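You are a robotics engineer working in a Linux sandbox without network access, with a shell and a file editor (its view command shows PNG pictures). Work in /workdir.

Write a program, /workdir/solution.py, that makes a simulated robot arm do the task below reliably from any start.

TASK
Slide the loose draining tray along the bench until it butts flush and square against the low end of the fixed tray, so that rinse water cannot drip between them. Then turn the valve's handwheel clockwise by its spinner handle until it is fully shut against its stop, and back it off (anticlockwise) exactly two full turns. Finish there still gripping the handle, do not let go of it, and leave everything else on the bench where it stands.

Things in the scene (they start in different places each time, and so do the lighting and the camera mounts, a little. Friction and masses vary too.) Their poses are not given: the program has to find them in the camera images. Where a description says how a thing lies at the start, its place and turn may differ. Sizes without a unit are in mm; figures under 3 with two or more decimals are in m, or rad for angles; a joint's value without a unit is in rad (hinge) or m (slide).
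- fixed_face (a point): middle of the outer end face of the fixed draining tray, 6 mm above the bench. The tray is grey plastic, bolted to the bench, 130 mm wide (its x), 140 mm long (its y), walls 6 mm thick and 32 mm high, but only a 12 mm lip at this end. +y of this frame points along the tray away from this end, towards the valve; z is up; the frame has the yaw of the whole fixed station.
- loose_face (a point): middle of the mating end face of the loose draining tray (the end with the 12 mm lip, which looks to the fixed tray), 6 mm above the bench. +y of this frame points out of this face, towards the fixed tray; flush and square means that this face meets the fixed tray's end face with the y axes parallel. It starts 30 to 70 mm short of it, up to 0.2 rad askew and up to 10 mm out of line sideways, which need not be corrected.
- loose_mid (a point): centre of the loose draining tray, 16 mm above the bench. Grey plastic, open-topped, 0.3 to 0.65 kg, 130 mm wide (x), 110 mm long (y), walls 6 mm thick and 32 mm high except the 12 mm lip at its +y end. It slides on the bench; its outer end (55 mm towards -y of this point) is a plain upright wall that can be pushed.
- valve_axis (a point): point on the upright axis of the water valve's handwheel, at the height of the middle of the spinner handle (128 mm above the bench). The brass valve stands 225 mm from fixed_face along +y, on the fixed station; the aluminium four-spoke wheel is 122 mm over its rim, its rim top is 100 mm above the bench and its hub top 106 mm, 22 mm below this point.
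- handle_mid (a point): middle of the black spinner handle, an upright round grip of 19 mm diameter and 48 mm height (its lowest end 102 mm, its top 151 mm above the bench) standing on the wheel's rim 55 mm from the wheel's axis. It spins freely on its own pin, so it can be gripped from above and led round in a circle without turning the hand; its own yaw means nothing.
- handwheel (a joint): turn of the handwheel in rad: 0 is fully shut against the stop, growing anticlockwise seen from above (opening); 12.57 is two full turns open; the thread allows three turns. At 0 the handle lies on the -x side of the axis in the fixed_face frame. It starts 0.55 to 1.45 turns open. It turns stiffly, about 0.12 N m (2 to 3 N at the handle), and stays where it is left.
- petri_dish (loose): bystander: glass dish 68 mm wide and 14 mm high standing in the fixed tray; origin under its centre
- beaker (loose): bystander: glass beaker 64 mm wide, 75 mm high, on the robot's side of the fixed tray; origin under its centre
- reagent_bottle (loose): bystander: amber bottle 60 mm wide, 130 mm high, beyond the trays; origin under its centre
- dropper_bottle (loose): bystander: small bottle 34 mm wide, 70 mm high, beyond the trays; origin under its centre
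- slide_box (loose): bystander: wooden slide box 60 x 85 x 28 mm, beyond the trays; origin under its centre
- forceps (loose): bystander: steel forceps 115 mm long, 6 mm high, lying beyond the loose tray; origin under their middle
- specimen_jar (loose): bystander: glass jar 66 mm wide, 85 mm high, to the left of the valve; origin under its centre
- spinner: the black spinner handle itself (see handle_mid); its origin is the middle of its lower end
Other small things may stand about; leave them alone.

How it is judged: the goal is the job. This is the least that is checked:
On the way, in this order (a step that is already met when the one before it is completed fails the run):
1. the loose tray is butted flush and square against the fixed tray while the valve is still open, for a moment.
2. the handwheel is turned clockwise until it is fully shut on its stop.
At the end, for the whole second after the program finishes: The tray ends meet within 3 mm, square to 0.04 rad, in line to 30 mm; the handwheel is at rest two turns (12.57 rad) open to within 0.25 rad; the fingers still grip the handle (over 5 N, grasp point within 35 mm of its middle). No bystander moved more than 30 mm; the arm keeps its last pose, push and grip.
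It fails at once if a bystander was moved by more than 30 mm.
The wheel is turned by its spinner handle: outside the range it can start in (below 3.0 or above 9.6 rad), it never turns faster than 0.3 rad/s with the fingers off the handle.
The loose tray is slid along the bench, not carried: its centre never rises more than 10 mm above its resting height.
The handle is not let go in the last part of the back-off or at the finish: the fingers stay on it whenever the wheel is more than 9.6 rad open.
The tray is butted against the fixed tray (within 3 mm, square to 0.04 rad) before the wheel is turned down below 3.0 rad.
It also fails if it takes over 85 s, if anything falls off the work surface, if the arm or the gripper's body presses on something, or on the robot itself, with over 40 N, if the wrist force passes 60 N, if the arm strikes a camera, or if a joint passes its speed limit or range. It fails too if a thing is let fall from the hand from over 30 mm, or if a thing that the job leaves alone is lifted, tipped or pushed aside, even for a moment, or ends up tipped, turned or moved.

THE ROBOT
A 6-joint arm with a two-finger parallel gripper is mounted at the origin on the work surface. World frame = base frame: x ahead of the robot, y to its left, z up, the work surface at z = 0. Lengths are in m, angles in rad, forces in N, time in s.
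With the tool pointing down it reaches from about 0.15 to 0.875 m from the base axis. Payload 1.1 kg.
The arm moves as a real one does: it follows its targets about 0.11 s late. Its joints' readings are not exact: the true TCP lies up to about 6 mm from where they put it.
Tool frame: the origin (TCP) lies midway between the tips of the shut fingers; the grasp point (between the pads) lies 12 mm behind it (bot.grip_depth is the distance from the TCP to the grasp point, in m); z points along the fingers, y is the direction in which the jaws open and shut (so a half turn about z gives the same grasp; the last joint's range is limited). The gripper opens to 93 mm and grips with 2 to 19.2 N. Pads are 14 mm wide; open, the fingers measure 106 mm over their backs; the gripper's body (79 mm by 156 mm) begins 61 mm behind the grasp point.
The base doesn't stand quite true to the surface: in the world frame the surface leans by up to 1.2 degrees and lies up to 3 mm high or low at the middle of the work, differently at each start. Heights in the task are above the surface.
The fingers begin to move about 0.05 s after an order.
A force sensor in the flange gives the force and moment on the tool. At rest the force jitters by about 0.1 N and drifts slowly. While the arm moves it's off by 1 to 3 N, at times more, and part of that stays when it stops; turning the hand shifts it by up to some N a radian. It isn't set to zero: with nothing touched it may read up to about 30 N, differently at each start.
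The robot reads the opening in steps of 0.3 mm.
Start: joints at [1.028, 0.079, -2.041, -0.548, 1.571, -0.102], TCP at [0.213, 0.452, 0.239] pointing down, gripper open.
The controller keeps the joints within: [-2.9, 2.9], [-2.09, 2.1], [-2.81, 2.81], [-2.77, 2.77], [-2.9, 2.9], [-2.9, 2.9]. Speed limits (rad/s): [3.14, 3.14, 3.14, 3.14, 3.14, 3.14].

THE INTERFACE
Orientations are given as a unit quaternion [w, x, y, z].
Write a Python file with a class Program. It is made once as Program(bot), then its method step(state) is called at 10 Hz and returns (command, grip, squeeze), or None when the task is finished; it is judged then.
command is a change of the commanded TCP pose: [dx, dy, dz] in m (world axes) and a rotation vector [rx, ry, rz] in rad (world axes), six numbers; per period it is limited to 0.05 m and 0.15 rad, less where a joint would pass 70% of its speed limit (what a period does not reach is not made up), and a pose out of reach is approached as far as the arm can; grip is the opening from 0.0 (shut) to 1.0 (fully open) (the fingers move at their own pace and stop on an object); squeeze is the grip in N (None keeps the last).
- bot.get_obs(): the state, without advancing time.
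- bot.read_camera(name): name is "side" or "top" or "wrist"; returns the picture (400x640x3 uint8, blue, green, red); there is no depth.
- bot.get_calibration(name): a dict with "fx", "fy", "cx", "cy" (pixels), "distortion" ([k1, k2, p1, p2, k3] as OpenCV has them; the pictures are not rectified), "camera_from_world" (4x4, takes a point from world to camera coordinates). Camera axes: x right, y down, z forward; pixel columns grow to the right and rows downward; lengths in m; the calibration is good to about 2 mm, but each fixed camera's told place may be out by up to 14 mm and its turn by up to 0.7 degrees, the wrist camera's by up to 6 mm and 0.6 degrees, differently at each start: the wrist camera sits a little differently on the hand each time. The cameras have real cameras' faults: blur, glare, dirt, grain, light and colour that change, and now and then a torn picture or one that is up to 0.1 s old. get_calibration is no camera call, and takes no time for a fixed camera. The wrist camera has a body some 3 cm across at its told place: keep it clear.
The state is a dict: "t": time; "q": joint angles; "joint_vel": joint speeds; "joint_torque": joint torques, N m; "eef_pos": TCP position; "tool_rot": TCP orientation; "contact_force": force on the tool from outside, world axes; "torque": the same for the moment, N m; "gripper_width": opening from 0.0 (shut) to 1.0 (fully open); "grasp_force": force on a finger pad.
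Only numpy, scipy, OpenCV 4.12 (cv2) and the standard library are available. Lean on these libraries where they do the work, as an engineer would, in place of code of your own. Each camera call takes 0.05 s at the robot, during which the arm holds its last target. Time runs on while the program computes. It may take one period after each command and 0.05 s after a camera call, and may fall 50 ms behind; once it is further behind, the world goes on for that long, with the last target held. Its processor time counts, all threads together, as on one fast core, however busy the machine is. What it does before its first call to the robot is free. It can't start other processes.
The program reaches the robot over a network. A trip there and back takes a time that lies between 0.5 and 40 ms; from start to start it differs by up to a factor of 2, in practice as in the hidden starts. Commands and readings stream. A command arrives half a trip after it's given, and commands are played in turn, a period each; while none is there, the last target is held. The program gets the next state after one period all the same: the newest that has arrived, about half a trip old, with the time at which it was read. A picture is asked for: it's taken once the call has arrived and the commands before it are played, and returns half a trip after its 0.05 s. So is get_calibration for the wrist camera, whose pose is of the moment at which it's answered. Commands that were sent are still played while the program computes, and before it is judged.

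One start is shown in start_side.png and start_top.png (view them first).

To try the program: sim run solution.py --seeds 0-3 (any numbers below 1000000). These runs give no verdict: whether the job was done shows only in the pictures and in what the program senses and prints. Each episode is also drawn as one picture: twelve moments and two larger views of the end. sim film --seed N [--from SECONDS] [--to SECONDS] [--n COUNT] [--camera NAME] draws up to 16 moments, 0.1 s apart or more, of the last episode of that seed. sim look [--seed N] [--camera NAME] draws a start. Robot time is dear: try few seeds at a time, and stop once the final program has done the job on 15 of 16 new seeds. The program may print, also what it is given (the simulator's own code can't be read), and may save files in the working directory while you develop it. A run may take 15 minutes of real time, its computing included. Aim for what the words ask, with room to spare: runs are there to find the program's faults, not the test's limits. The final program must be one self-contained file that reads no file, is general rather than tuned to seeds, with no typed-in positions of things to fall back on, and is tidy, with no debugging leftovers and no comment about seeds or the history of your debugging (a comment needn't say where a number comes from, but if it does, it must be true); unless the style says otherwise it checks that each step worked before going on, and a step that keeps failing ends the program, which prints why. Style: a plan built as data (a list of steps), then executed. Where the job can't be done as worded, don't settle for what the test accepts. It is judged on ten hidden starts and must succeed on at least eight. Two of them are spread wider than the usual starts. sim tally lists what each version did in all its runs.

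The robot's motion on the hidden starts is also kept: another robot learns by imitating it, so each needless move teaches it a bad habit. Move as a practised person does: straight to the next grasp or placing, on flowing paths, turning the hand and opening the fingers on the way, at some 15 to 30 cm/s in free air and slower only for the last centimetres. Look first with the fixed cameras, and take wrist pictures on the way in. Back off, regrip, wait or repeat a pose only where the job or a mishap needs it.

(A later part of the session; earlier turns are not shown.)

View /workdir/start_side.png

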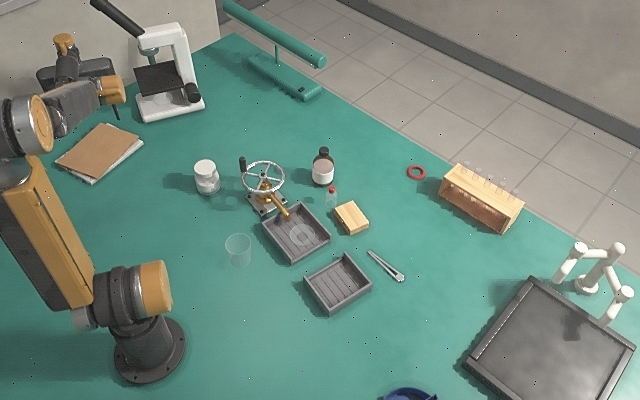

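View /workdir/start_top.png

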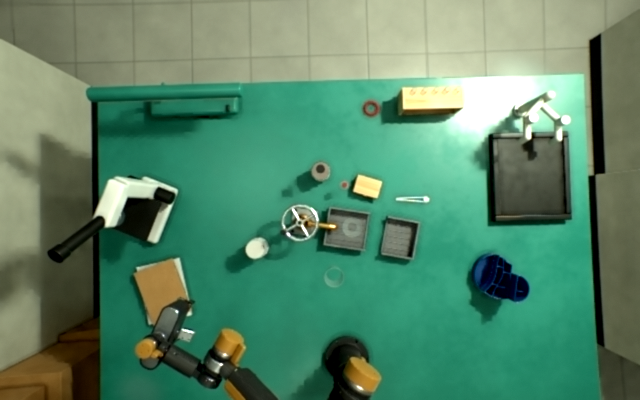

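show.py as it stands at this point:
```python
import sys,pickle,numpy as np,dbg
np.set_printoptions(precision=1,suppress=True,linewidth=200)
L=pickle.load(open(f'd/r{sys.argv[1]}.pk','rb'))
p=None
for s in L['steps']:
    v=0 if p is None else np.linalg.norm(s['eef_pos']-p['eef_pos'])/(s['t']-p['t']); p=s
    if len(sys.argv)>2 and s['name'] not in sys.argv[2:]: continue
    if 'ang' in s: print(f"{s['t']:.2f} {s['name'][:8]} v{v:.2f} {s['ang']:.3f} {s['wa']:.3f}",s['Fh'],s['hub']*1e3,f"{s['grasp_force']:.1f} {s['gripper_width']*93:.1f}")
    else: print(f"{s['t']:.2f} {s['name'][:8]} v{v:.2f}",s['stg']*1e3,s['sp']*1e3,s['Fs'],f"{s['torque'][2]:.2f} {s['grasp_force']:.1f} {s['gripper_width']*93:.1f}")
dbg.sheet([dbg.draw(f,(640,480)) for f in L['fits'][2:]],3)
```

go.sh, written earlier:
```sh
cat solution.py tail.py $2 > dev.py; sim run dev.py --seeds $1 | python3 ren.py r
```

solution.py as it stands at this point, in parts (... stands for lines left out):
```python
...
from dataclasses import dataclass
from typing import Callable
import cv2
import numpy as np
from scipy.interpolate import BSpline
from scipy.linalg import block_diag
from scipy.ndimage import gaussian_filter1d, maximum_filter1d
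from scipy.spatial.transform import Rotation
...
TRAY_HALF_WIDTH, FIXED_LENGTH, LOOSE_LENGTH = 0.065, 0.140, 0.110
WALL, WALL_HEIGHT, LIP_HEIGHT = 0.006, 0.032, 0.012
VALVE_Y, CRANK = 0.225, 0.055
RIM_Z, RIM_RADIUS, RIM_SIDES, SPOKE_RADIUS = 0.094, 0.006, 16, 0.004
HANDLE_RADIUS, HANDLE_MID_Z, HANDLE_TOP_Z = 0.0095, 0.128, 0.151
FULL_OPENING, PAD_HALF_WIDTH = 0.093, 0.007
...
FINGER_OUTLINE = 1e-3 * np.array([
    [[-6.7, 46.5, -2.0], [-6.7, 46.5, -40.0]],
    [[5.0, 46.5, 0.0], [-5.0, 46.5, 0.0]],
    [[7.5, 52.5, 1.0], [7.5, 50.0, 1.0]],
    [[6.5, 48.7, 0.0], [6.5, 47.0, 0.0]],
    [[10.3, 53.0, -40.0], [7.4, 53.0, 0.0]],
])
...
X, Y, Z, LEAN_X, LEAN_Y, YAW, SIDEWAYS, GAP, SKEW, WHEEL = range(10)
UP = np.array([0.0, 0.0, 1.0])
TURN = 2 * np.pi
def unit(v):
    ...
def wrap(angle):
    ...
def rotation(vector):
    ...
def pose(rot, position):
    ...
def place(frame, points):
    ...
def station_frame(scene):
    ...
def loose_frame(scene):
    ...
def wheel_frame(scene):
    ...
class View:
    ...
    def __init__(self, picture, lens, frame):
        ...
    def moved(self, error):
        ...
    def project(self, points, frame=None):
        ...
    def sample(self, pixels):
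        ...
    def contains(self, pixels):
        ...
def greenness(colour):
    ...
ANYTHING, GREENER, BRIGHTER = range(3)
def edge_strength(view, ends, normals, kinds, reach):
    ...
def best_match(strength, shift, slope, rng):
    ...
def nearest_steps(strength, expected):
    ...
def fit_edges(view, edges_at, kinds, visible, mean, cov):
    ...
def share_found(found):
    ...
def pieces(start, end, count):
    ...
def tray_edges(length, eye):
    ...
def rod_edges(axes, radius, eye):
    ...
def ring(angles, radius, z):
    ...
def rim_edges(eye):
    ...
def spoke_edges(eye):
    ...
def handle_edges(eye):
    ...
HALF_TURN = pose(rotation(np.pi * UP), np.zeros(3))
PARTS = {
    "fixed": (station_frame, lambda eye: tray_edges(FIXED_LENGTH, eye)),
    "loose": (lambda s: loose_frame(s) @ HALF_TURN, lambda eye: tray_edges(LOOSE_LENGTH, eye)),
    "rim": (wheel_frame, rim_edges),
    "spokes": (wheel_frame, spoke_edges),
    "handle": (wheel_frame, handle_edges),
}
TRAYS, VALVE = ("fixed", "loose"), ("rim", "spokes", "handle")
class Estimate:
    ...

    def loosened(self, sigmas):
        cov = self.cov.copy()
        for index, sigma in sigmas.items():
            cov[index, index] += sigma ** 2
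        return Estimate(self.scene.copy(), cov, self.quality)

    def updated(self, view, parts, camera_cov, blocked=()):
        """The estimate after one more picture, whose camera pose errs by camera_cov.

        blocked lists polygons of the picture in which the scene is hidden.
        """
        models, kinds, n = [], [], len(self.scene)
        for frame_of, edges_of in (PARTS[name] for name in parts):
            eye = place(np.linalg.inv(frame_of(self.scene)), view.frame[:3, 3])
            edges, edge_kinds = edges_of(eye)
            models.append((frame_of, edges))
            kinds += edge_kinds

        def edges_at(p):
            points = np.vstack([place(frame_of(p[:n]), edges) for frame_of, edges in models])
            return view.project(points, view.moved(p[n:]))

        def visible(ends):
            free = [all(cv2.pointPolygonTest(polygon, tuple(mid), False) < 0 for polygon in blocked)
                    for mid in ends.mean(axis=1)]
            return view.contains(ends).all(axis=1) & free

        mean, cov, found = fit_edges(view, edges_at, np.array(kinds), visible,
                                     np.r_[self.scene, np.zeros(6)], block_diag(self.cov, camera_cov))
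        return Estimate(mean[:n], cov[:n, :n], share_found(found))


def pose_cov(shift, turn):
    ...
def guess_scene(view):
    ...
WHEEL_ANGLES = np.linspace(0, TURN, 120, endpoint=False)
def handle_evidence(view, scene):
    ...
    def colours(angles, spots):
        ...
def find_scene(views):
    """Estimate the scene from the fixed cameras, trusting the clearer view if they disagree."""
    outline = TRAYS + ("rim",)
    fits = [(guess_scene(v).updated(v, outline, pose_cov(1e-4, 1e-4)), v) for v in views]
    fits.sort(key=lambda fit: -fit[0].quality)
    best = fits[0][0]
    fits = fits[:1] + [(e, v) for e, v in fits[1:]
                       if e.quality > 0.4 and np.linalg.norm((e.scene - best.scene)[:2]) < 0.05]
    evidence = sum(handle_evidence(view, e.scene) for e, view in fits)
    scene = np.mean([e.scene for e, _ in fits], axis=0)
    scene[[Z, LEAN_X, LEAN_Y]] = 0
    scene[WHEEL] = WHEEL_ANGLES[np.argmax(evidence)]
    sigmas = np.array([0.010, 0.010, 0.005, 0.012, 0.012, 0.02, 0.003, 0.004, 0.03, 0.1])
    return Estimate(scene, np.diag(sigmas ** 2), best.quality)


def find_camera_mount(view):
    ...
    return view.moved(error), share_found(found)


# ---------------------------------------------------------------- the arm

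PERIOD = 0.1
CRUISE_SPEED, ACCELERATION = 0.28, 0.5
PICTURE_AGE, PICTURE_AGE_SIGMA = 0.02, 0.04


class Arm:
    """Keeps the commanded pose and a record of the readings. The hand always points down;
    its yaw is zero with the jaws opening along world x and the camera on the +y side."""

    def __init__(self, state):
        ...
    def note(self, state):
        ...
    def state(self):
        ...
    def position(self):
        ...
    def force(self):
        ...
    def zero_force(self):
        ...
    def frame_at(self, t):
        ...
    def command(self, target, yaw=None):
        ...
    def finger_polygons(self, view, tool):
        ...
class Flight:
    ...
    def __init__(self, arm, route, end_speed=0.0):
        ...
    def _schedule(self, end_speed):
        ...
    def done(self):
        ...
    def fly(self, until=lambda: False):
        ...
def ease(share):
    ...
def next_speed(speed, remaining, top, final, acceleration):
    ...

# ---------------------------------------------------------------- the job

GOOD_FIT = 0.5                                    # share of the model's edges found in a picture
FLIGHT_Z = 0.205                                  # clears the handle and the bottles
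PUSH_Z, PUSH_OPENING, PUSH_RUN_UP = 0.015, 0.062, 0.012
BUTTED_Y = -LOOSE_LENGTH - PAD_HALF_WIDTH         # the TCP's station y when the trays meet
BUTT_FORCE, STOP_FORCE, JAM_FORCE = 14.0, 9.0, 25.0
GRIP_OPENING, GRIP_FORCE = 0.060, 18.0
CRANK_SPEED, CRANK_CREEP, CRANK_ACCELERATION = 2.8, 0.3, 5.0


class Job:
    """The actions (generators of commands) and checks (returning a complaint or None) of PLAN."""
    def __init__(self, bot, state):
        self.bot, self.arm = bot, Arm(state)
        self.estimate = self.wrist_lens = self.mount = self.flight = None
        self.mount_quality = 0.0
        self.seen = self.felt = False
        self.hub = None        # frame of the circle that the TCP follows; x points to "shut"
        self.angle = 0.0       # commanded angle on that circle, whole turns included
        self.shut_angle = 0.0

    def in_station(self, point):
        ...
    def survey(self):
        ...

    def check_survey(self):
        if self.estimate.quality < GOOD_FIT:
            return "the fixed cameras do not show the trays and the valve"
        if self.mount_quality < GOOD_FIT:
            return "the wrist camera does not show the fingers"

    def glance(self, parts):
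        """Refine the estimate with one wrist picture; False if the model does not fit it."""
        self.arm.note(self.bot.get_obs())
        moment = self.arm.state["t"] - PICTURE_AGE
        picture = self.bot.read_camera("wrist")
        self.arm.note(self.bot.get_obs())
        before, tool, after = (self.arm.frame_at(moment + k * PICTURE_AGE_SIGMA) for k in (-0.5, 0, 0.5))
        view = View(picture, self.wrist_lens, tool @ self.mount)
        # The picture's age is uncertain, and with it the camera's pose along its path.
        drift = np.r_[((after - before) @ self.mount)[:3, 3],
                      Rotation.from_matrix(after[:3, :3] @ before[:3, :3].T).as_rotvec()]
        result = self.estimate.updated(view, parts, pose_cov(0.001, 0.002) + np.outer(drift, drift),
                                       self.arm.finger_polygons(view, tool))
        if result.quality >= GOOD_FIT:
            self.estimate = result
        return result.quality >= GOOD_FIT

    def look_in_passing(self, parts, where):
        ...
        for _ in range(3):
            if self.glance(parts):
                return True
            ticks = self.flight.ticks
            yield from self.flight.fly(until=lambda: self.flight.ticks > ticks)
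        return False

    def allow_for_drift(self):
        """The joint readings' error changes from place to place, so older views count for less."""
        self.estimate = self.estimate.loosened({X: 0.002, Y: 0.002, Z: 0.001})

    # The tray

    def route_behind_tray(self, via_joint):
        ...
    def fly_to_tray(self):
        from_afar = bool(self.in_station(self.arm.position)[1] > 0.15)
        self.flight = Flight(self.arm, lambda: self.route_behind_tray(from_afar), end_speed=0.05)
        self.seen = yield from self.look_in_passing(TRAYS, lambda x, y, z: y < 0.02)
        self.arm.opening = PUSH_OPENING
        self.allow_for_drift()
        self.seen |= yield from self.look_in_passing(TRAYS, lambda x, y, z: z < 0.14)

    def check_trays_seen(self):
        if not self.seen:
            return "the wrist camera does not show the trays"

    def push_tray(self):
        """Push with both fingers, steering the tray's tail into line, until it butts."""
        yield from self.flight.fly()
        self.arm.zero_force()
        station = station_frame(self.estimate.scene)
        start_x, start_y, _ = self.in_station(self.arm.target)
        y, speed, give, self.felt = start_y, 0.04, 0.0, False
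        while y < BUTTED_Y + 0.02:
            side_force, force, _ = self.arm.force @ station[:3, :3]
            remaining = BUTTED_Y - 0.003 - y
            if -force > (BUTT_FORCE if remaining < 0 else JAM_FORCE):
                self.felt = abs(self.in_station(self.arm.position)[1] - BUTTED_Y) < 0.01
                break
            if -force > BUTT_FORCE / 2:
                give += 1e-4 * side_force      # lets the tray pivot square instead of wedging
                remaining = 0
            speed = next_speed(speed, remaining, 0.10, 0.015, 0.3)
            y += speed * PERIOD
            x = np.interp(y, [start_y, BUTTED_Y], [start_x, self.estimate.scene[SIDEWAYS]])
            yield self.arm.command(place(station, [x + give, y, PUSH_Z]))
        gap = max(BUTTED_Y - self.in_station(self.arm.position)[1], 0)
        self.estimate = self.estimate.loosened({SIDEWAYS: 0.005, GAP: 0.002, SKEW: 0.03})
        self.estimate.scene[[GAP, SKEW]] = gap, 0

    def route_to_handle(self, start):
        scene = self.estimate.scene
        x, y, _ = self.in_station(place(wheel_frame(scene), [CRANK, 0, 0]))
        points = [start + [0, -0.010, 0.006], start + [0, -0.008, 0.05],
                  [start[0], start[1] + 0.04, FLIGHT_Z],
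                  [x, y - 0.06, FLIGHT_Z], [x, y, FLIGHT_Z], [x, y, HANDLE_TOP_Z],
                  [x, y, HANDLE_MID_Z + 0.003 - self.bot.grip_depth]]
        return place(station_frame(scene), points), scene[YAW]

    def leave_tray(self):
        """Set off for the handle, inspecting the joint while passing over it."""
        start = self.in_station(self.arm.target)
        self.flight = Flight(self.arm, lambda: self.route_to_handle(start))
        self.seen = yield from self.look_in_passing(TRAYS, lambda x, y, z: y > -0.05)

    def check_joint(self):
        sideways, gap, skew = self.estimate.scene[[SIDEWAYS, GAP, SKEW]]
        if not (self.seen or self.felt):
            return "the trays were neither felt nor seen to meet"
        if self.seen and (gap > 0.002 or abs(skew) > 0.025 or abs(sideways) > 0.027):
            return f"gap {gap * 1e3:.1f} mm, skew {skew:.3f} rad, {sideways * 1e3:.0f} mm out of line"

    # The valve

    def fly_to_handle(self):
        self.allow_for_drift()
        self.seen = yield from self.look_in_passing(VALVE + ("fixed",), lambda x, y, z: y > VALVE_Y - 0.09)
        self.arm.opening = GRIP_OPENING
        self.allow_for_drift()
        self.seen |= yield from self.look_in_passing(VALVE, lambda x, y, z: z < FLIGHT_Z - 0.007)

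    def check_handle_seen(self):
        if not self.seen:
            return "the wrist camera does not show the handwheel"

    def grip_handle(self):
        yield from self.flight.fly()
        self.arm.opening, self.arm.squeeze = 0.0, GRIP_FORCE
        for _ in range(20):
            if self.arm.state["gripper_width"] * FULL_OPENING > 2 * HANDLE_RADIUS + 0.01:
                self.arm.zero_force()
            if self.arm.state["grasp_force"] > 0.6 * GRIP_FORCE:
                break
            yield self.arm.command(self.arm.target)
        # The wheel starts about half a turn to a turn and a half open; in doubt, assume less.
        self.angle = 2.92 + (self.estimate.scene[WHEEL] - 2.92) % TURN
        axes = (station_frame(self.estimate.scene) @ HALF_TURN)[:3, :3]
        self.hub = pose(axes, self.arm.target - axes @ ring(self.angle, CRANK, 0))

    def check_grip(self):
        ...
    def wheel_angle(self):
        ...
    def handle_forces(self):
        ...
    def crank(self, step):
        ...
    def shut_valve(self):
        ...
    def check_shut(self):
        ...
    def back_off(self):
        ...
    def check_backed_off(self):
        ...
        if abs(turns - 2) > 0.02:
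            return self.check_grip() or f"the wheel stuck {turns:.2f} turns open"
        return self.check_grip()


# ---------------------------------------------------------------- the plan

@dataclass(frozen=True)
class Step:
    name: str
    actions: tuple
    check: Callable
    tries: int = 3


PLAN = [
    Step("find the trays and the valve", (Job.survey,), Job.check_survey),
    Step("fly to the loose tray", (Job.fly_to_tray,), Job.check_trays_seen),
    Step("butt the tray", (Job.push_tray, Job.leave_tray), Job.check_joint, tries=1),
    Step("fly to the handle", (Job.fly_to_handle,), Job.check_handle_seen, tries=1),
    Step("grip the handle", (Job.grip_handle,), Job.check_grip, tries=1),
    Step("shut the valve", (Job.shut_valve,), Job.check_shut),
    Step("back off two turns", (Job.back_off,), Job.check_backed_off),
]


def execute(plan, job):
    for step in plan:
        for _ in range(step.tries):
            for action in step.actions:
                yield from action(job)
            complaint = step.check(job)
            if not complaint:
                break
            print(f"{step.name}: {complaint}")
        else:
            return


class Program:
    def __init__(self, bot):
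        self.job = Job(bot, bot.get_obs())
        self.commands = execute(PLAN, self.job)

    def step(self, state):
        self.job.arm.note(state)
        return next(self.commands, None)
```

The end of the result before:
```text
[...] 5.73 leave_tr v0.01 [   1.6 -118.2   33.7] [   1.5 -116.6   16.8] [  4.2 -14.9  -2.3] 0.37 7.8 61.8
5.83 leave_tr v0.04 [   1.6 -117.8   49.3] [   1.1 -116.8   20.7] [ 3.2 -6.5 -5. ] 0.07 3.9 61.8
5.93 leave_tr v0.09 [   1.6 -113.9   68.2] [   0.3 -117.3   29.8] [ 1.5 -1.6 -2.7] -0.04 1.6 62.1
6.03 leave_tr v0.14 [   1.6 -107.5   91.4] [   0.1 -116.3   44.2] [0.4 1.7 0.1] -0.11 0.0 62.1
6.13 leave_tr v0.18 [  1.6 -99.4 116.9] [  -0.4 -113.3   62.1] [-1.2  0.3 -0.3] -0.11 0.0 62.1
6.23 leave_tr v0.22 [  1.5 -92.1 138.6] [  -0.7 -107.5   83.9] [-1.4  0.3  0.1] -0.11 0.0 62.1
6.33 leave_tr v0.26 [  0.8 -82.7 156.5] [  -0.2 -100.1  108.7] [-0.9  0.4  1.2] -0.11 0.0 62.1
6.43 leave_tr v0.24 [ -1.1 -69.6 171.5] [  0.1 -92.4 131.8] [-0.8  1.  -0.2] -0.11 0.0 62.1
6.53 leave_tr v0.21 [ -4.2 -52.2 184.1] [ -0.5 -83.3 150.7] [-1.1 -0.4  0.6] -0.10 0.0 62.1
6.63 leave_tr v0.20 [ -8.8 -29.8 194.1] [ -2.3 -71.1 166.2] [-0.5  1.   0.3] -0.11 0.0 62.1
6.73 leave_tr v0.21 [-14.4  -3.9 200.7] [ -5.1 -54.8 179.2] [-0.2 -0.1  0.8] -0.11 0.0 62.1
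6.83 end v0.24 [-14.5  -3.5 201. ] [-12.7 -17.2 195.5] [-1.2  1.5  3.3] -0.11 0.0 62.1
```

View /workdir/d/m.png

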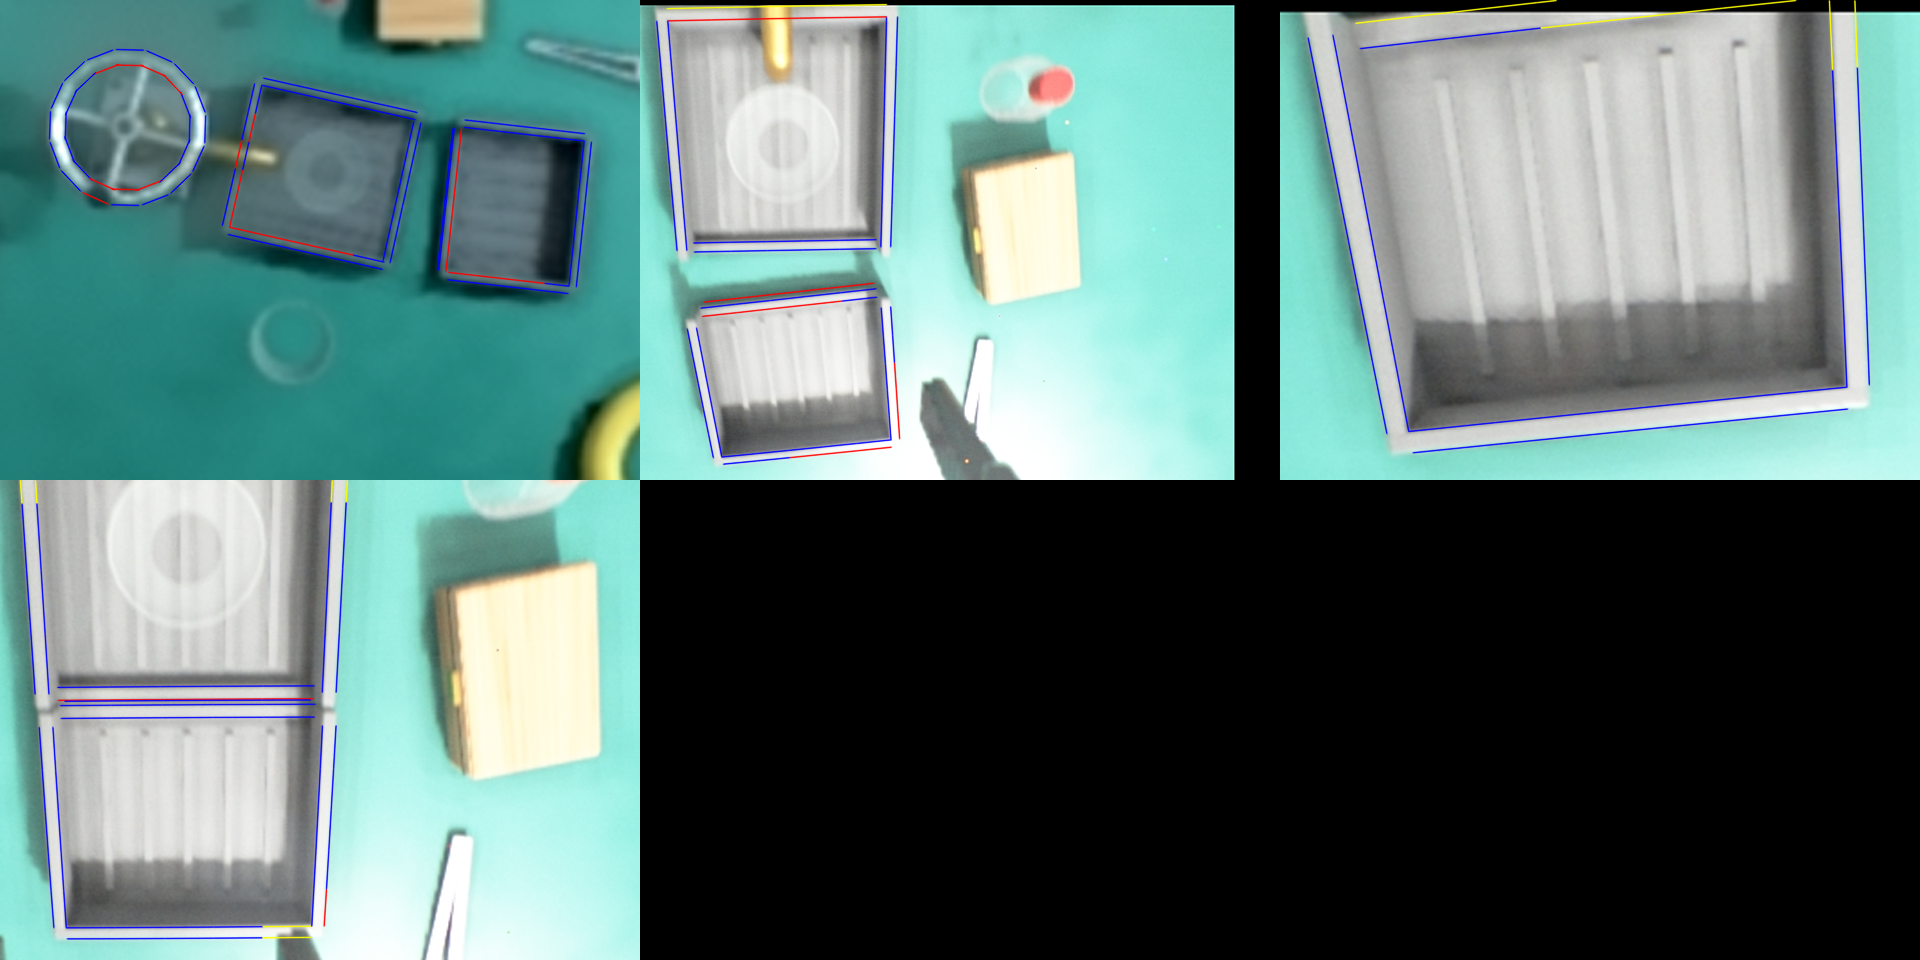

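```bash
cd /workdir; cat > ed.py <<'E'
def edit(*pairs,f='solution.py'):
    s=open(f).read()
    for a,b in pairs:
        assert s.count(a)==1,(s.count(a),a)
        s=s.replace(a,b)
    open(f,'w').write(s)
def between(a,b,new,f='solution.py'):
    s=open(f).read(); i=s.index(a); j=s.index(b,i); open(f,'w').write(s[:i]+new+s[j:])
E
python3 - <<'E'
from ed import *
between("    def route_to_handle","    def check_joint",'''    def leave_tray(self):
        """Draw clear of the wall before rising, and inspect the joint on the way to the handle."""
        x, y, z = self.in_station(self.arm.position)
        away = [[x, y - 0.016, z], [x, y - 0.016, z + 0.03], [x, y + 0.02, FLIGHT_Z]]
        self.flight = Flight(self.arm, lambda: self.route_to_handle(away))
        yield from self.flight.fly(until=lambda: self.in_station(self.arm.position)[2] > 0.06)
        self.arm.opening = FULL_OPENING
        self.seen = yield from self.look_in_passing(TRAYS, lambda x, y, z: y > -0.03)

''')
edit(("    def fly_to_handle(self):",'''    def route_to_handle(self, first_points):
        scene = self.estimate.scene
        x, y, _ = self.in_station(place(wheel_frame(scene), [CRANK, 0, 0]))
        points = first_points + [[x, y, FLIGHT_Z + 0.01], [x, y, HANDLE_TOP_Z],
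                                 [x, y, HANDLE_MID_Z + 0.003 - self.bot.grip_depth]]
        return place(station_frame(scene), points), scene[YAW]

    def fly_to_handle(self):'''),
("    def check_handle_seen",'''    def find_handle_again(self):
        """After a miss: open, rise to where the whole wheel is in view, and look for the handle."""
        yield from self.hover(VALVE_Y - 0.05)
        view, _, _ = self.wrist_view()
        self.estimate = self.estimate.loosened({X: 0.005, Y: 0.005, WHEEL: 0.1})
        self.estimate.scene[WHEEL] = WHEEL_ANGLES[np.argmax(handle_evidence(view, self.estimate.scene))]
        self.glance(VALVE)
        self.flight = Flight(self.arm, lambda: self.route_to_handle([]))

    def check_handle_seen'''),
("    def check_trays_seen",'''    def find_trays_again(self):
        yield from self.hover(0.0)
        self.estimate = self.estimate.loosened({X: 0.005, Y: 0.005, GAP: 0.01, SKEW: 0.05})

    def check_trays_seen'''),
("    def allow_for_drift",'''    def hover(self, y):
        """Open the hand and rise to a viewpoint over the station's centre line."""
        self.arm.opening = FULL_OPENING
        here, scene = self.in_station(self.arm.target), self.estimate.scene
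        points = place(station_frame(scene), [[*here[:2], FLIGHT_Z + 0.03], [0, y, FLIGHT_Z + 0.03]])
        yield from Flight(self.arm, lambda: (points, scene[YAW])).fly()

    def bumped(self):
        return np.linalg.norm(self.arm.force) > BUMP_FORCE

    def allow_for_drift'''),
("BUTT_FORCE, STOP_FORCE, JAM_FORCE = 14.0, 9.0, 25.0","BUTT_FORCE, STOP_FORCE, BUMP_FORCE, JAM_FORCE = 11.0, 9.0, 10.0, 25.0"),
("PICTURE_AGE, PICTURE_AGE_SIGMA = 0.02, 0.04","PICTURE_TIME_SIGMA = 0.04"),
("""        self.arm.opening = PUSH_OPENING
""","""        self.arm.opening = PUSH_OPENING
        self.arm.zero_force()
"""),
("""        self.arm.opening = GRIP_OPENING
""","""        self.arm.opening = GRIP_OPENING
        self.arm.zero_force()
"""),
("""        yield from self.flight.fly()
        self.arm.zero_force()
""","""        self.felt = False
        yield from self.flight.fly(until=self.bumped)
        if not self.flight.done:
            return
        self.arm.zero_force()
"""),
("y, speed, give, self.felt = start_y, 0.04, 0.0, False","y, speed, give = start_y, 0.04, 0.0"),
("""        yield from self.flight.fly()
        self.arm.opening, self""","""        yield from self.flight.fly(until=self.bumped)
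        if not self.flight.done:
            return
        self.arm.opening, self"""),
("z < FLIGHT_Z - 0.007","z < FLIGHT_Z - 0.01"),
("y > VALVE_Y - 0.09","y > VALVE_Y - 0.08"),
)
between("    def glance","        if result.quality",'''    def wrist_view(self):
        """A wrist picture, the covariance of its pose, and the polygons hidden by the fingers."""
        self.arm.note(self.bot.get_obs())
        moment = self.arm.state["t"]
        picture = self.bot.read_camera("wrist")
        self.arm.note(self.bot.get_obs())
        before, tool, after = (self.arm.frame_at(moment + k * PICTURE_TIME_SIGMA) for k in (-0.5, 0, 0.5))
        view = View(picture, self.wrist_lens, tool @ self.mount)
        # The picture's age is uncertain, and with it the camera's pose along its path.
        drift = np.r_[((after - before) @ self.mount)[:3, 3],
                      Rotation.from_matrix(after[:3, :3] @ before[:3, :3].T).as_rotvec()]
        return view, pose_cov(0.001, 0.002) + np.outer(drift, drift), self.arm.finger_polygons(view, tool)

    def glance(self, parts):
        """Refine the estimate with one wrist picture; False if the model does not fit it."""
        result = self.estimate.updated(parts, *self.wrist_view())
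''')
edit(("def updated(self, view, parts,","def updated(self, parts, view,"),(".updated(v, outline,",".updated(outline, v,"))
between("@dataclass(frozen=True)","class Program",'''@dataclass(frozen=True)
class Step:
    name: str
    actions: tuple
    check: Callable
    recovery: tuple = ()       # actions that lead up to another try


PLAN = [
    Step("find the trays and the valve", (Job.survey,), Job.check_survey),
    Step("fly to the loose tray", (Job.fly_to_tray,), Job.check_trays_seen,
         recovery=(Job.find_trays_again,)),
    Step("butt the tray", (Job.push_tray, Job.leave_tray), Job.check_joint,
         recovery=(Job.find_trays_again, Job.fly_to_tray)),
    Step("fly to the handle", (Job.fly_to_handle,), Job.check_handle_seen,
         recovery=(Job.find_handle_again,)),
    Step("grip the handle", (Job.grip_handle,), Job.check_grip,
         recovery=(Job.find_handle_again, Job.fly_to_handle)),
    Step("shut the valve", (Job.shut_valve,), Job.check_shut),
    Step("back off two turns", (Job.back_off,), Job.check_backed_off),
]
TRIES = 3


def execute(plan, job):
    """Yield the plan's commands; end early, saying why, if a step keeps failing its check."""
    for step in plan:
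        for attempt in range(TRIES):
            for action in (step.recovery if attempt else ()) + step.actions:
                yield from action(job)
            complaint = step.check(job)
            if not complaint:
                break
            print(f"{step.name}, try {attempt + 1}: {complaint}")
        else:
            print(f"Stopped: could not {step.name}: {complaint}.")
            return
    print("Done: trays butted, valve shut and backed off two turns, handle held.")


''')
E
sh go.sh 0; python3 show.py 0 leave_tray fly_to_handle grip_handle shut_valve back_off end
```

View /workdir/d/m.png

```text
seed 0: ran (18.95 s)
  peaks (forces smoothed over 0.04 s; joint_speed as a share of its limit): {'wrist_N': 22.7, 'joint_speed': 0.25}
  printed:
    t=2.7 fixed [  4. -13. 201.] q=0.75 [ 499.5  -44.    -3.3    7.8    2.2 -214.     1.    33.2   97.9 6230.8] cam [ 0.1 -1.   0.1] dt=0.003
    t=3.7 fixed [  11. -168.  116.] q=1.00 [ 500.4  -47.    -3.4    8.6    2.9 -214.3    1.1   33.2   95.8 6230.8] cam [-0.2 -0.2 -2.4] dt=0.016
    t=7.0 fixed [-16.   1. 206.] q=0.82 [ 500.5  -46.7   -4.4    9.1    4.3 -214.4    1.8   -0.1    2.2 6230.8] cam [ -1.  -19.   -4.2] dt=-0.070
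    t=7.7 rim [-45. 166. 209.] q=0.71 [ 499.9  -46.9   -4.4   12.5   10.4 -215.1    1.8   -0.     2.2 6217. ] cam [ 0.3  6.4 -0.3] dt=0.023
    t=8.2 rim [-55. 228. 189.] q=0.79 [ 500.4  -48.4   -4.4   12.5   11.8 -214.6    1.8   -0.     1.6 6218.9] cam [-0.   1.7 -1.2] dt=0.016
    Done: trays butted, valve shut and backed off two turns, handle held.
    END shut=-0.026 final=12.506 grip=18.1 w=18.4 F=[ 2.9  1.3 -3. ] mountq=0.97
seed 0 drawn, picture: /workdir/pics/film_20_0.png
1 run
5.43 leave_tr v0.00 [   1.5 -113.4   15.1] [   1.5 -116.8   15.7] [  2.5 -12.5  -1.4] 0.23 6.7 62.1
5.53 leave_tr v0.00 [   1.5 -120.7   16.3] [   1.6 -116.8   15.8] [  2.9 -14.8  -1.6] 0.34 7.8 62.1
5.63 leave_tr v0.00 [   1.5 -129.    20.6] [   1.6 -116.8   15.7] [ 2.9 -9.4 -1.8] 0.18 5.3 62.1
5.73 leave_tr v0.02 [   1.5 -132.5   27.6] [   0.5 -117.9   15.5] [0.8 1.3 1.2] -0.10 0.0 62.1
5.83 leave_tr v0.07 [   1.5 -132.2   38.6] [  -0.3 -124.4   18.5] [ 0.1  1.4 -0.6] -0.11 0.0 62.1
5.93 leave_tr v0.09 [   1.5 -129.7   54.3] [   0.3 -129.8   25.6] [0.6 1.8 0.2] -0.12 0.0 62.1
6.03 leave_tr v0.11 [   1.5 -125.7   74.8] [   0.7 -131.    36.2] [ 0.1  1.9 -0.2] -0.11 0.0 62.1
6.13 leave_tr v0.15 [   1.5 -120.4   99.9] [   0.8 -130.    50.9] [-1.   0.4 -0.3] -0.10 0.0 62.1
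6.23 leave_tr v0.20 [   1.5 -115.3  122.9] [   0.7 -126.6   70.1] [-1.3  0.3 -0.1] -0.11 0.0 62.1
6.33 leave_tr v0.24 [   1.2 -109.2  141.8] [   1.  -121.9   93.9] [-0.8  0.4  1. ] -0.11 0.0 65.5
6.43 leave_tr v0.24 [  0.  -98.7 158.3] [   1.5 -116.7  117.8] [-0.8  1.  -0.2] -0.11 0.0 86.8
6.53 leave_tr v0.21 [ -2.1 -83.3 172.9] [   1.2 -110.5  138. ] [-1.1 -0.4  0.5] -0.10 0.0 92.2
6.63 leave_tr v0.19 [ -5.3 -62.2 185.6] [   0. -101.  155.] [-0.5  1.   0.2] -0.11 0.0 93.0
6.73 leave_tr v0.21 [ -9.4 -36.5 195.6] [ -1.9 -86.7 169.9] [-0.2 -0.2  0.6] -0.11 0.0 93.0
6.83 leave_tr v0.24 [-13.8  -9.8 202.2] [ -4.8 -67.  183. ] [0.5 0.3 0.6] -0.11 0.0 93.0
6.93 leave_tr v0.27 [-18.4  17.4 206.5] [ -8.5 -42.7 193.7] [-0.2  1.2  1.5] -0.11 0.0 93.0
7.03 fly_to_h v0.28 [-23.2  44.6 209.4] [-16.1   1.4 205.7] [-0.3  3.2  1.5] -0.11 0.0 93.0
7.20 fly_to_h v0.21 [-27.9  72.2 210.3] [-19.   17.7 208.2] [-0.4  0.9  0.3] -0.11 0.0 93.0
7.30 fly_to_h v0.21 [-32.7  99.7 210.7] [-22.4  38.3 209.3] [ 0.   0.2 -0.3] -0.10 0.0 93.0
7.40 fly_to_h v0.27 [-37.4 127.2 210.5] [-26.8  65.1 211.2] [-0.6  1.4  1.9] -0.09 0.0 93.0
7.50 fly_to_h v0.28 [-42.2 154.6 209.3] [-31.3  92.8 212.5] [-0.3  1.7  1. ] -0.11 0.0 93.0
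7.60 fly_to_h v0.28 [-46.6 180.2 206.8] [-36.1 120.3 212.5] [ 0.1  1.6 -0.4] -0.11 0.0 93.0
7.70 fly_to_h v0.28 [-50.6 201.5 202.7] [-45.1 165.7 209.5] [-0.5  0.8  0.6] -0.10 0.0 93.0
7.87 fly_to_h v0.20 [-53.  216.7 197.5] [-48.1 180.7 207.4] [ 0.5 -1.2  1.2] -0.11 0.0 89.6
7.97 fly_to_h v0.16 [-54.4 225.7 190.9] [-49.7 196.2 205. ] [ 0.1 -1.   1.2] -0.09 0.0 67.2
8.07 fly_to_h v0.17 [-54.9 228.6 183.7] [-52.1 212.1 200.1] [-0.7  0.1  0.8] -0.10 0.0 61.0
8.17 grip_han v0.13 [-55.3 229.1 173.8] [-55.2 228.  188.6] [-0.1 -0.8  1.5] -0.10 0.0 60.1
8.33 grip_han v0.06 [-55.  228.8 158.9] [-55.1 229.9 184.2] [ 0.5 -2.1  1.9] -0.10 0.0 60.1
8.43 grip_han v0.07 [-54.9 228.6 141.8] [-54.5 230.1 177.1] [-0.3 -1.8  1.5] -0.10 0.0 60.1
8.53 grip_han v0.14 [-54.9 228.6 129.4] [-54.5 229.8 163.4] [0.1 0.5 0.3] -0.12 0.0 60.1
8.63 grip_han v0.16 [-54.9 228.5 122. ] [-54.6 229.5 146.9] [ 0.7 -2.1 -0.6] -0.11 0.0 60.1
8.73 grip_han v0.14 [-54.9 228.5 119.5] [-54.9 229.1 132.9] [ 1.5 -0.1  0.8] -0.11 0.0 60.1
8.83 grip_han v0.09 [-54.9 228.5 119.5] [-55.  228.9 124.1] [-0.8  0.3 -0.1] -0.11 0.0 60.1
8.93 grip_han v0.04 [-54.9 228.5 119.5] [-54.9 228.9 120.5] [-0.9 -0.5  0.1] -0.11 0.0 56.7
9.03 grip_han v0.00 [-54.9 228.5 119.5] [-54.7 229.  120.1] [ 0.3 -0.5  0.7] -0.10 0.0 32.6
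9.13 shut_val v0.01 6.169 6.219 [-5.7 -1.5 -2.1] [549.9 169.9 117.3] 18.1 18.4
9.23 shut_val v0.00 6.069 6.219 [-5.2 -1.2 -1.7] [550.1 169.9 117.3] 18.1 18.4
9.33 shut_val v0.01 5.919 6.198 [-1.1  2.3  3. ] [550.1 169.9 117.3] 18.1 18.4
9.43 shut_val v0.05 5.719 6.102 [0.4 2.9 4.2] [550.1 169.9 117.4] 18.1 18.4
9.53 shut_val v0.08 5.469 5.951 [-0.9  2.8  3.7] [550.1 169.9 117.4] 18.1 18.4
9.63 shut_val v0.11 5.189 5.753 [-1.3  2.8  4.6] [550.1 169.9 117.5] 18.1 18.4
9.73 shut_val v0.13 4.909 5.513 [-1.1  2.9  4.3] [550.1 169.9 117.5] 18.1 18.4
9.83 shut_val v0.15 4.629 5.244 [-1.4  2.5  5.5] [550.1 169.9 117.6] 18.1 18.4
9.93 shut_val v0.15 4.349 4.970 [-4.3  4.   5.6] [550.1 169.8 117.7] 18.1 18.4
10.03 shut_val v0.15 4.069 4.699 [-2.9  3.1  5.8] [550.1 169.7 117.8] 18.1 18.4
10.13 shut_val v0.15 3.789 4.434 [-3.9  2.   6.3] [550.  169.6 117.9] 18.1 18.4
10.23 shut_val v0.14 3.509 4.175 [-3.6  4.4  7.4] [550.  169.6 118. ] 18.1 18.4
10.33 shut_val v0.14 3.229 3.922 [1.4 2.8 3.6] [550.  169.6 118. ] 18.1 18.4
10.43 shut_val v0.15 2.949 3.655 [10.5  3.7 -2.7] [550.3 169.7 118. ] 18.0 18.4
10.53 shut_val v0.16 2.669 3.365 [4.6 3.2 4.3] [550.4 169.7 118. ] 18.1 18.4
10.63 shut_val v0.16 2.389 3.078 [6.  2.6 3.5] [550.6 169.6 118.1] 18.1 18.4
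10.73 shut_val v0.16 2.109 2.791 [4.7 3.5 2.8] [550.7 169.5 118.1] 18.1 18.4
10.83 shut_val v0.16 1.829 2.506 [3.6 3.4 2.7] [550.8 169.5 118.1] 18.1 18.4
10.93 shut_val v0.15 1.549 2.222 [4.2 3.8 1.8] [550.8 169.4 118.1] 18.1 18.4
11.03 shut_val v0.15 1.269 1.938 [3.9 4.  3.1] [550.8 169.3 118.2] 18.1 18.4
11.13 shut_val v0.15 0.989 1.657 [1.6 3.5 3. ] [550.8 169.3 118.2] 18.1 18.4
11.23 shut_val v0.15 0.709 1.379 [1.1 3.  3.1] [550.8 169.3 118.2] 18.1 18.4
11.33 shut_val v0.15 0.474 1.101 [5.2 3.1 4.7] [550.7 169.2 118.3] 18.1 18.4
11.43 shut_val v0.15 0.290 0.819 [6.7 3.9 6.1] [550.6 169.  118.4] 18.1 18.4
11.53 shut_val v0.14 0.155 0.563 [7.8 3.4 9.1] [550.3 169.  118.5] 18.1 18.4
11.63 shut_val v0.12 0.070 0.349 [-2.2  3.   0.8] [550.4 169.  118.5] 18.0 18.4
11.73 shut_val v0.08 0.036 0.202 [-6.9  3.  -3.1] [550.6 169.  118.5] 18.0 18.4
11.83 shut_val v0.05 0.006 0.107 [-5.1  2.3 -3. ] [550.7 168.9 118.5] 18.0 18.4
11.93 shut_val v0.03 -0.024 0.056 [-5.6  2.  -1.8] [550.9 168.9 118.5] 18.0 18.4
12.03 shut_val v0.02 -0.054 0.022 [-4.4  2.8 -2.7] [551.  168.9 118.4] 18.0 18.4
12.13 shut_val v0.02 -0.084 -0.010 [-3.6  2.2 -2.6] [551.1 168.9 118.4] 18.0 18.4
12.23 shut_val v0.01 -0.114 -0.023 [1.1 8.9 3.8] [551.1 168.9 118.5] 18.1 18.4
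12.33 back_off v0.00 -0.064 -0.026 [ 5.3 14.   9.1] [550.9 168.9 118.6] 18.1 18.4
12.43 back_off v0.00 0.036 -0.027 [ 8.  17.7 11.7] [550.7 169.  118.8] 18.1 18.4
12.53 back_off v0.00 0.186 -0.024 [ 5.1 11.7  8.7] [550.5 169.  119. ] 18.1 18.4
12.63 back_off v0.01 0.386 -0.011 [-6.1 -4.7 -6.5] [550.7 169.  118.9] 18.0 18.4
12.73 back_off v0.06 0.636 0.106 [-5.  -3.4 -5.2] [550.9 169.  118.8] 18.0 18.4
12.83 back_off v0.10 0.916 0.283 [-0.1 -3.6 -0.4] [550.9 169.  118.8] 18.0 18.4
12.93 back_off v0.13 1.196 0.528 [ 1.6 -3.4  0. ] [550.9 169.  118.8] 18.0 18.4
13.03 back_off v0.15 1.476 0.808 [-3.2 -3.1 -4.9] [550.9 169.  118.7] 18.0 18.4
13.13 back_off v0.16 1.756 1.105 [-2.3 -3.2 -3.9] [550.9 169.  118.7] 18.1 18.4
13.23 back_off v0.16 2.036 1.397 [-3.1 -3.  -3.7] [551.  169.1 118.6] 18.1 18.4
13.33 back_off v0.15 2.316 1.681 [-3.5 -3.4 -1.9] [551.  169.2 118.6] 18.1 18.4
13.43 back_off v0.15 2.596 1.963 [-5.4 -3.6  0.2] [550.9 169.3 118.6] 18.1 18.4
13.53 back_off v0.15 2.876 2.242 [-8.1 -2.3 -0. ] [550.8 169.5 118.6] 18.1 18.4
13.63 back_off v0.15 3.156 2.515 [-6.5 -3.6  1.2] [550.7 169.7 118.6] 18.1 18.4
13.73 back_off v0.15 3.436 2.781 [-5.9 -2.5  2.8] [550.5 169.8 118.7] 18.1 18.4
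13.83 back_off v0.14 3.716 3.040 [-4.6 -4.2  1.5] [550.4 169.8 118.7] 18.1 18.4
13.93 back_off v0.14 3.996 3.298 [ 1.3 -4.  -2.8] [550.4 169.8 118.6] 18.1 18.4
14.03 back_off v0.16 4.276 3.581 [10.  -2.7 -7.9] [550.8 169.9 118.5] 18.1 18.4
14.13 back_off v0.16 4.556 3.874 [ 4.  -3.2 -2.5] [550.8 170.  118.5] 18.1 18.4
14.23 back_off v0.16 4.836 4.161 [ 3.8 -3.2 -3. ] [550.9 170.  118.4] 18.1 18.4
14.33 back_off v0.16 5.116 4.449 [ 4.  -4.  -2.8] [551.  170.1 118.4] 18.1 18.4
14.43 back_off v0.16 5.396 4.734 [ 3.3 -4.  -4.9] [551.  170.2 118.4] 18.1 18.4
14.53 back_off v0.15 5.676 5.018 [ 3.2 -4.5 -2.9] [551.  170.3 118.3] 18.1 18.4
14.63 back_off v0.15 5.956 5.300 [ 0.9 -3.9 -4.2] [551.  170.3 118.3] 18.1 18.4
14.73 back_off v0.15 6.236 5.578 [ 0.  -3.5 -3.4] [551.  170.3 118.2] 18.1 18.4
14.83 back_off v0.15 6.516 5.852 [ 1.9 -3.2 -3.6] [550.9 170.3 118.2] 18.1 18.4
14.93 back_off v0.15 6.796 6.123 [ 3.5 -3.9 -1.4] [550.9 170.3 118.2] 18.1 18.4
15.03 back_off v0.15 7.076 6.399 [ 8.4 -2.9  3.7] [550.6 170.3 118.2] 18.1 18.4
15.13 back_off v0.15 7.356 6.682 [14.7 -4.7  8.4] [550.1 170.2 118.4] 18.1 18.4
15.23 back_off v0.16 7.636 6.982 [ 2.8 -3.4 -1.5] [550.  170.2 118.4] 18.1 18.4
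15.33 back_off v0.15 7.916 7.267 [ 2.9 -4.3 -1.9] [550.  170.2 118.4] 18.1 18.4
15.43 back_off v0.16 8.196 7.557 [ 3.  -2.6 -1. ] [550.  170.1 118.4] 18.1 18.4
15.53 back_off v0.16 8.476 7.845 [ 2.8 -3.3 -1.1] [549.9 170.1 118.4] 18.1 18.4
15.63 back_off v0.15 8.756 8.127 [ 1.7 -2.  -0.9] [549.9 170.  118.4] 18.1 18.4
15.73 back_off v0.15 9.036 8.406 [-0.9 -1.5  0.3] [549.9 170.  118.4] 18.1 18.4
15.83 back_off v0.15 9.316 8.679 [-1.5 -2.5  0.7] [549.9 170.  118.4] 18.1 18.4
15.93 back_off v0.15 9.596 8.949 [-1.  -2.1 -0.2] [549.9 170.  118.4] 18.1 18.4
16.03 back_off v0.15 9.876 9.214 [ 1.3 -2.8  0. ] [549.9 170.  118.4] 18.1 18.4
16.13 back_off v0.15 10.156 9.483 [ 5.2 -3.3 -4.2] [550.1 170.  118.3] 18.1 18.4
16.23 back_off v0.16 10.436 9.765 [ 9.2 -3.4 -7. ] [550.4 170.1 118.2] 18.1 18.4
16.33 back_off v0.16 10.716 10.056 [ 3.4 -3.3 -1.3] [550.5 170.1 118.2] 18.1 18.4
16.43 back_off v0.16 10.996 10.337 [ 0.3 -4.7 -0.2] [550.5 170.1 118.2] 18.1 18.4
16.53 back_off v0.16 11.276 10.635 [ 2.4 -3.  -0.4] [550.5 170.1 118.2] 18.1 18.4
16.63 back_off v0.16 11.556 10.925 [ 0.8 -3.7 -1.7] [550.5 170.1 118.2] 18.1 18.4
16.73 back_off v0.15 11.836 11.204 [ 0.2 -4.2 -1.2] [550.5 170.1 118.2] 18.0 18.4
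16.83 back_off v0.15 12.077 11.483 [-1.3 -4.4 -2.4] [550.5 170.1 118.2] 18.0 18.4
16.93 back_off v0.15 12.269 11.760 [-6.7 -3.9 -4.7] [550.6 170.  118.1] 18.0 18.4
17.03 back_off v0.13 12.411 12.006 [-6.4 -3.2 -4. ] [550.7 169.8 118.1] 18.0 18.4
17.13 back_off v0.11 12.502 12.205 [-6.6 -3.2 -5. ] [550.9 169.7 118. ] 18.0 18.4
17.23 back_off v0.08 12.541 12.353 [-7.5 -2.2 -6.1] [551.1 169.6 117.9] 18.0 18.4
17.33 back_off v0.05 12.541 12.450 [-6.5 -2.5 -6.3] [551.3 169.5 117.8] 18.0 18.4
17.43 back_off v0.03 12.541 12.496 [-5.4 -1.8 -5.3] [551.5 169.5 117.7] 18.0 18.4
17.53 back_off v0.00 12.541 12.504 [-4.4 -1.8 -4.7] [551.6 169.5 117.7] 18.0 18.4
17.63 end v0.00 12.541 12.506 [-2.4 -2.  -3. ] [551.6 169.5 117.7] 18.1 18.4
```

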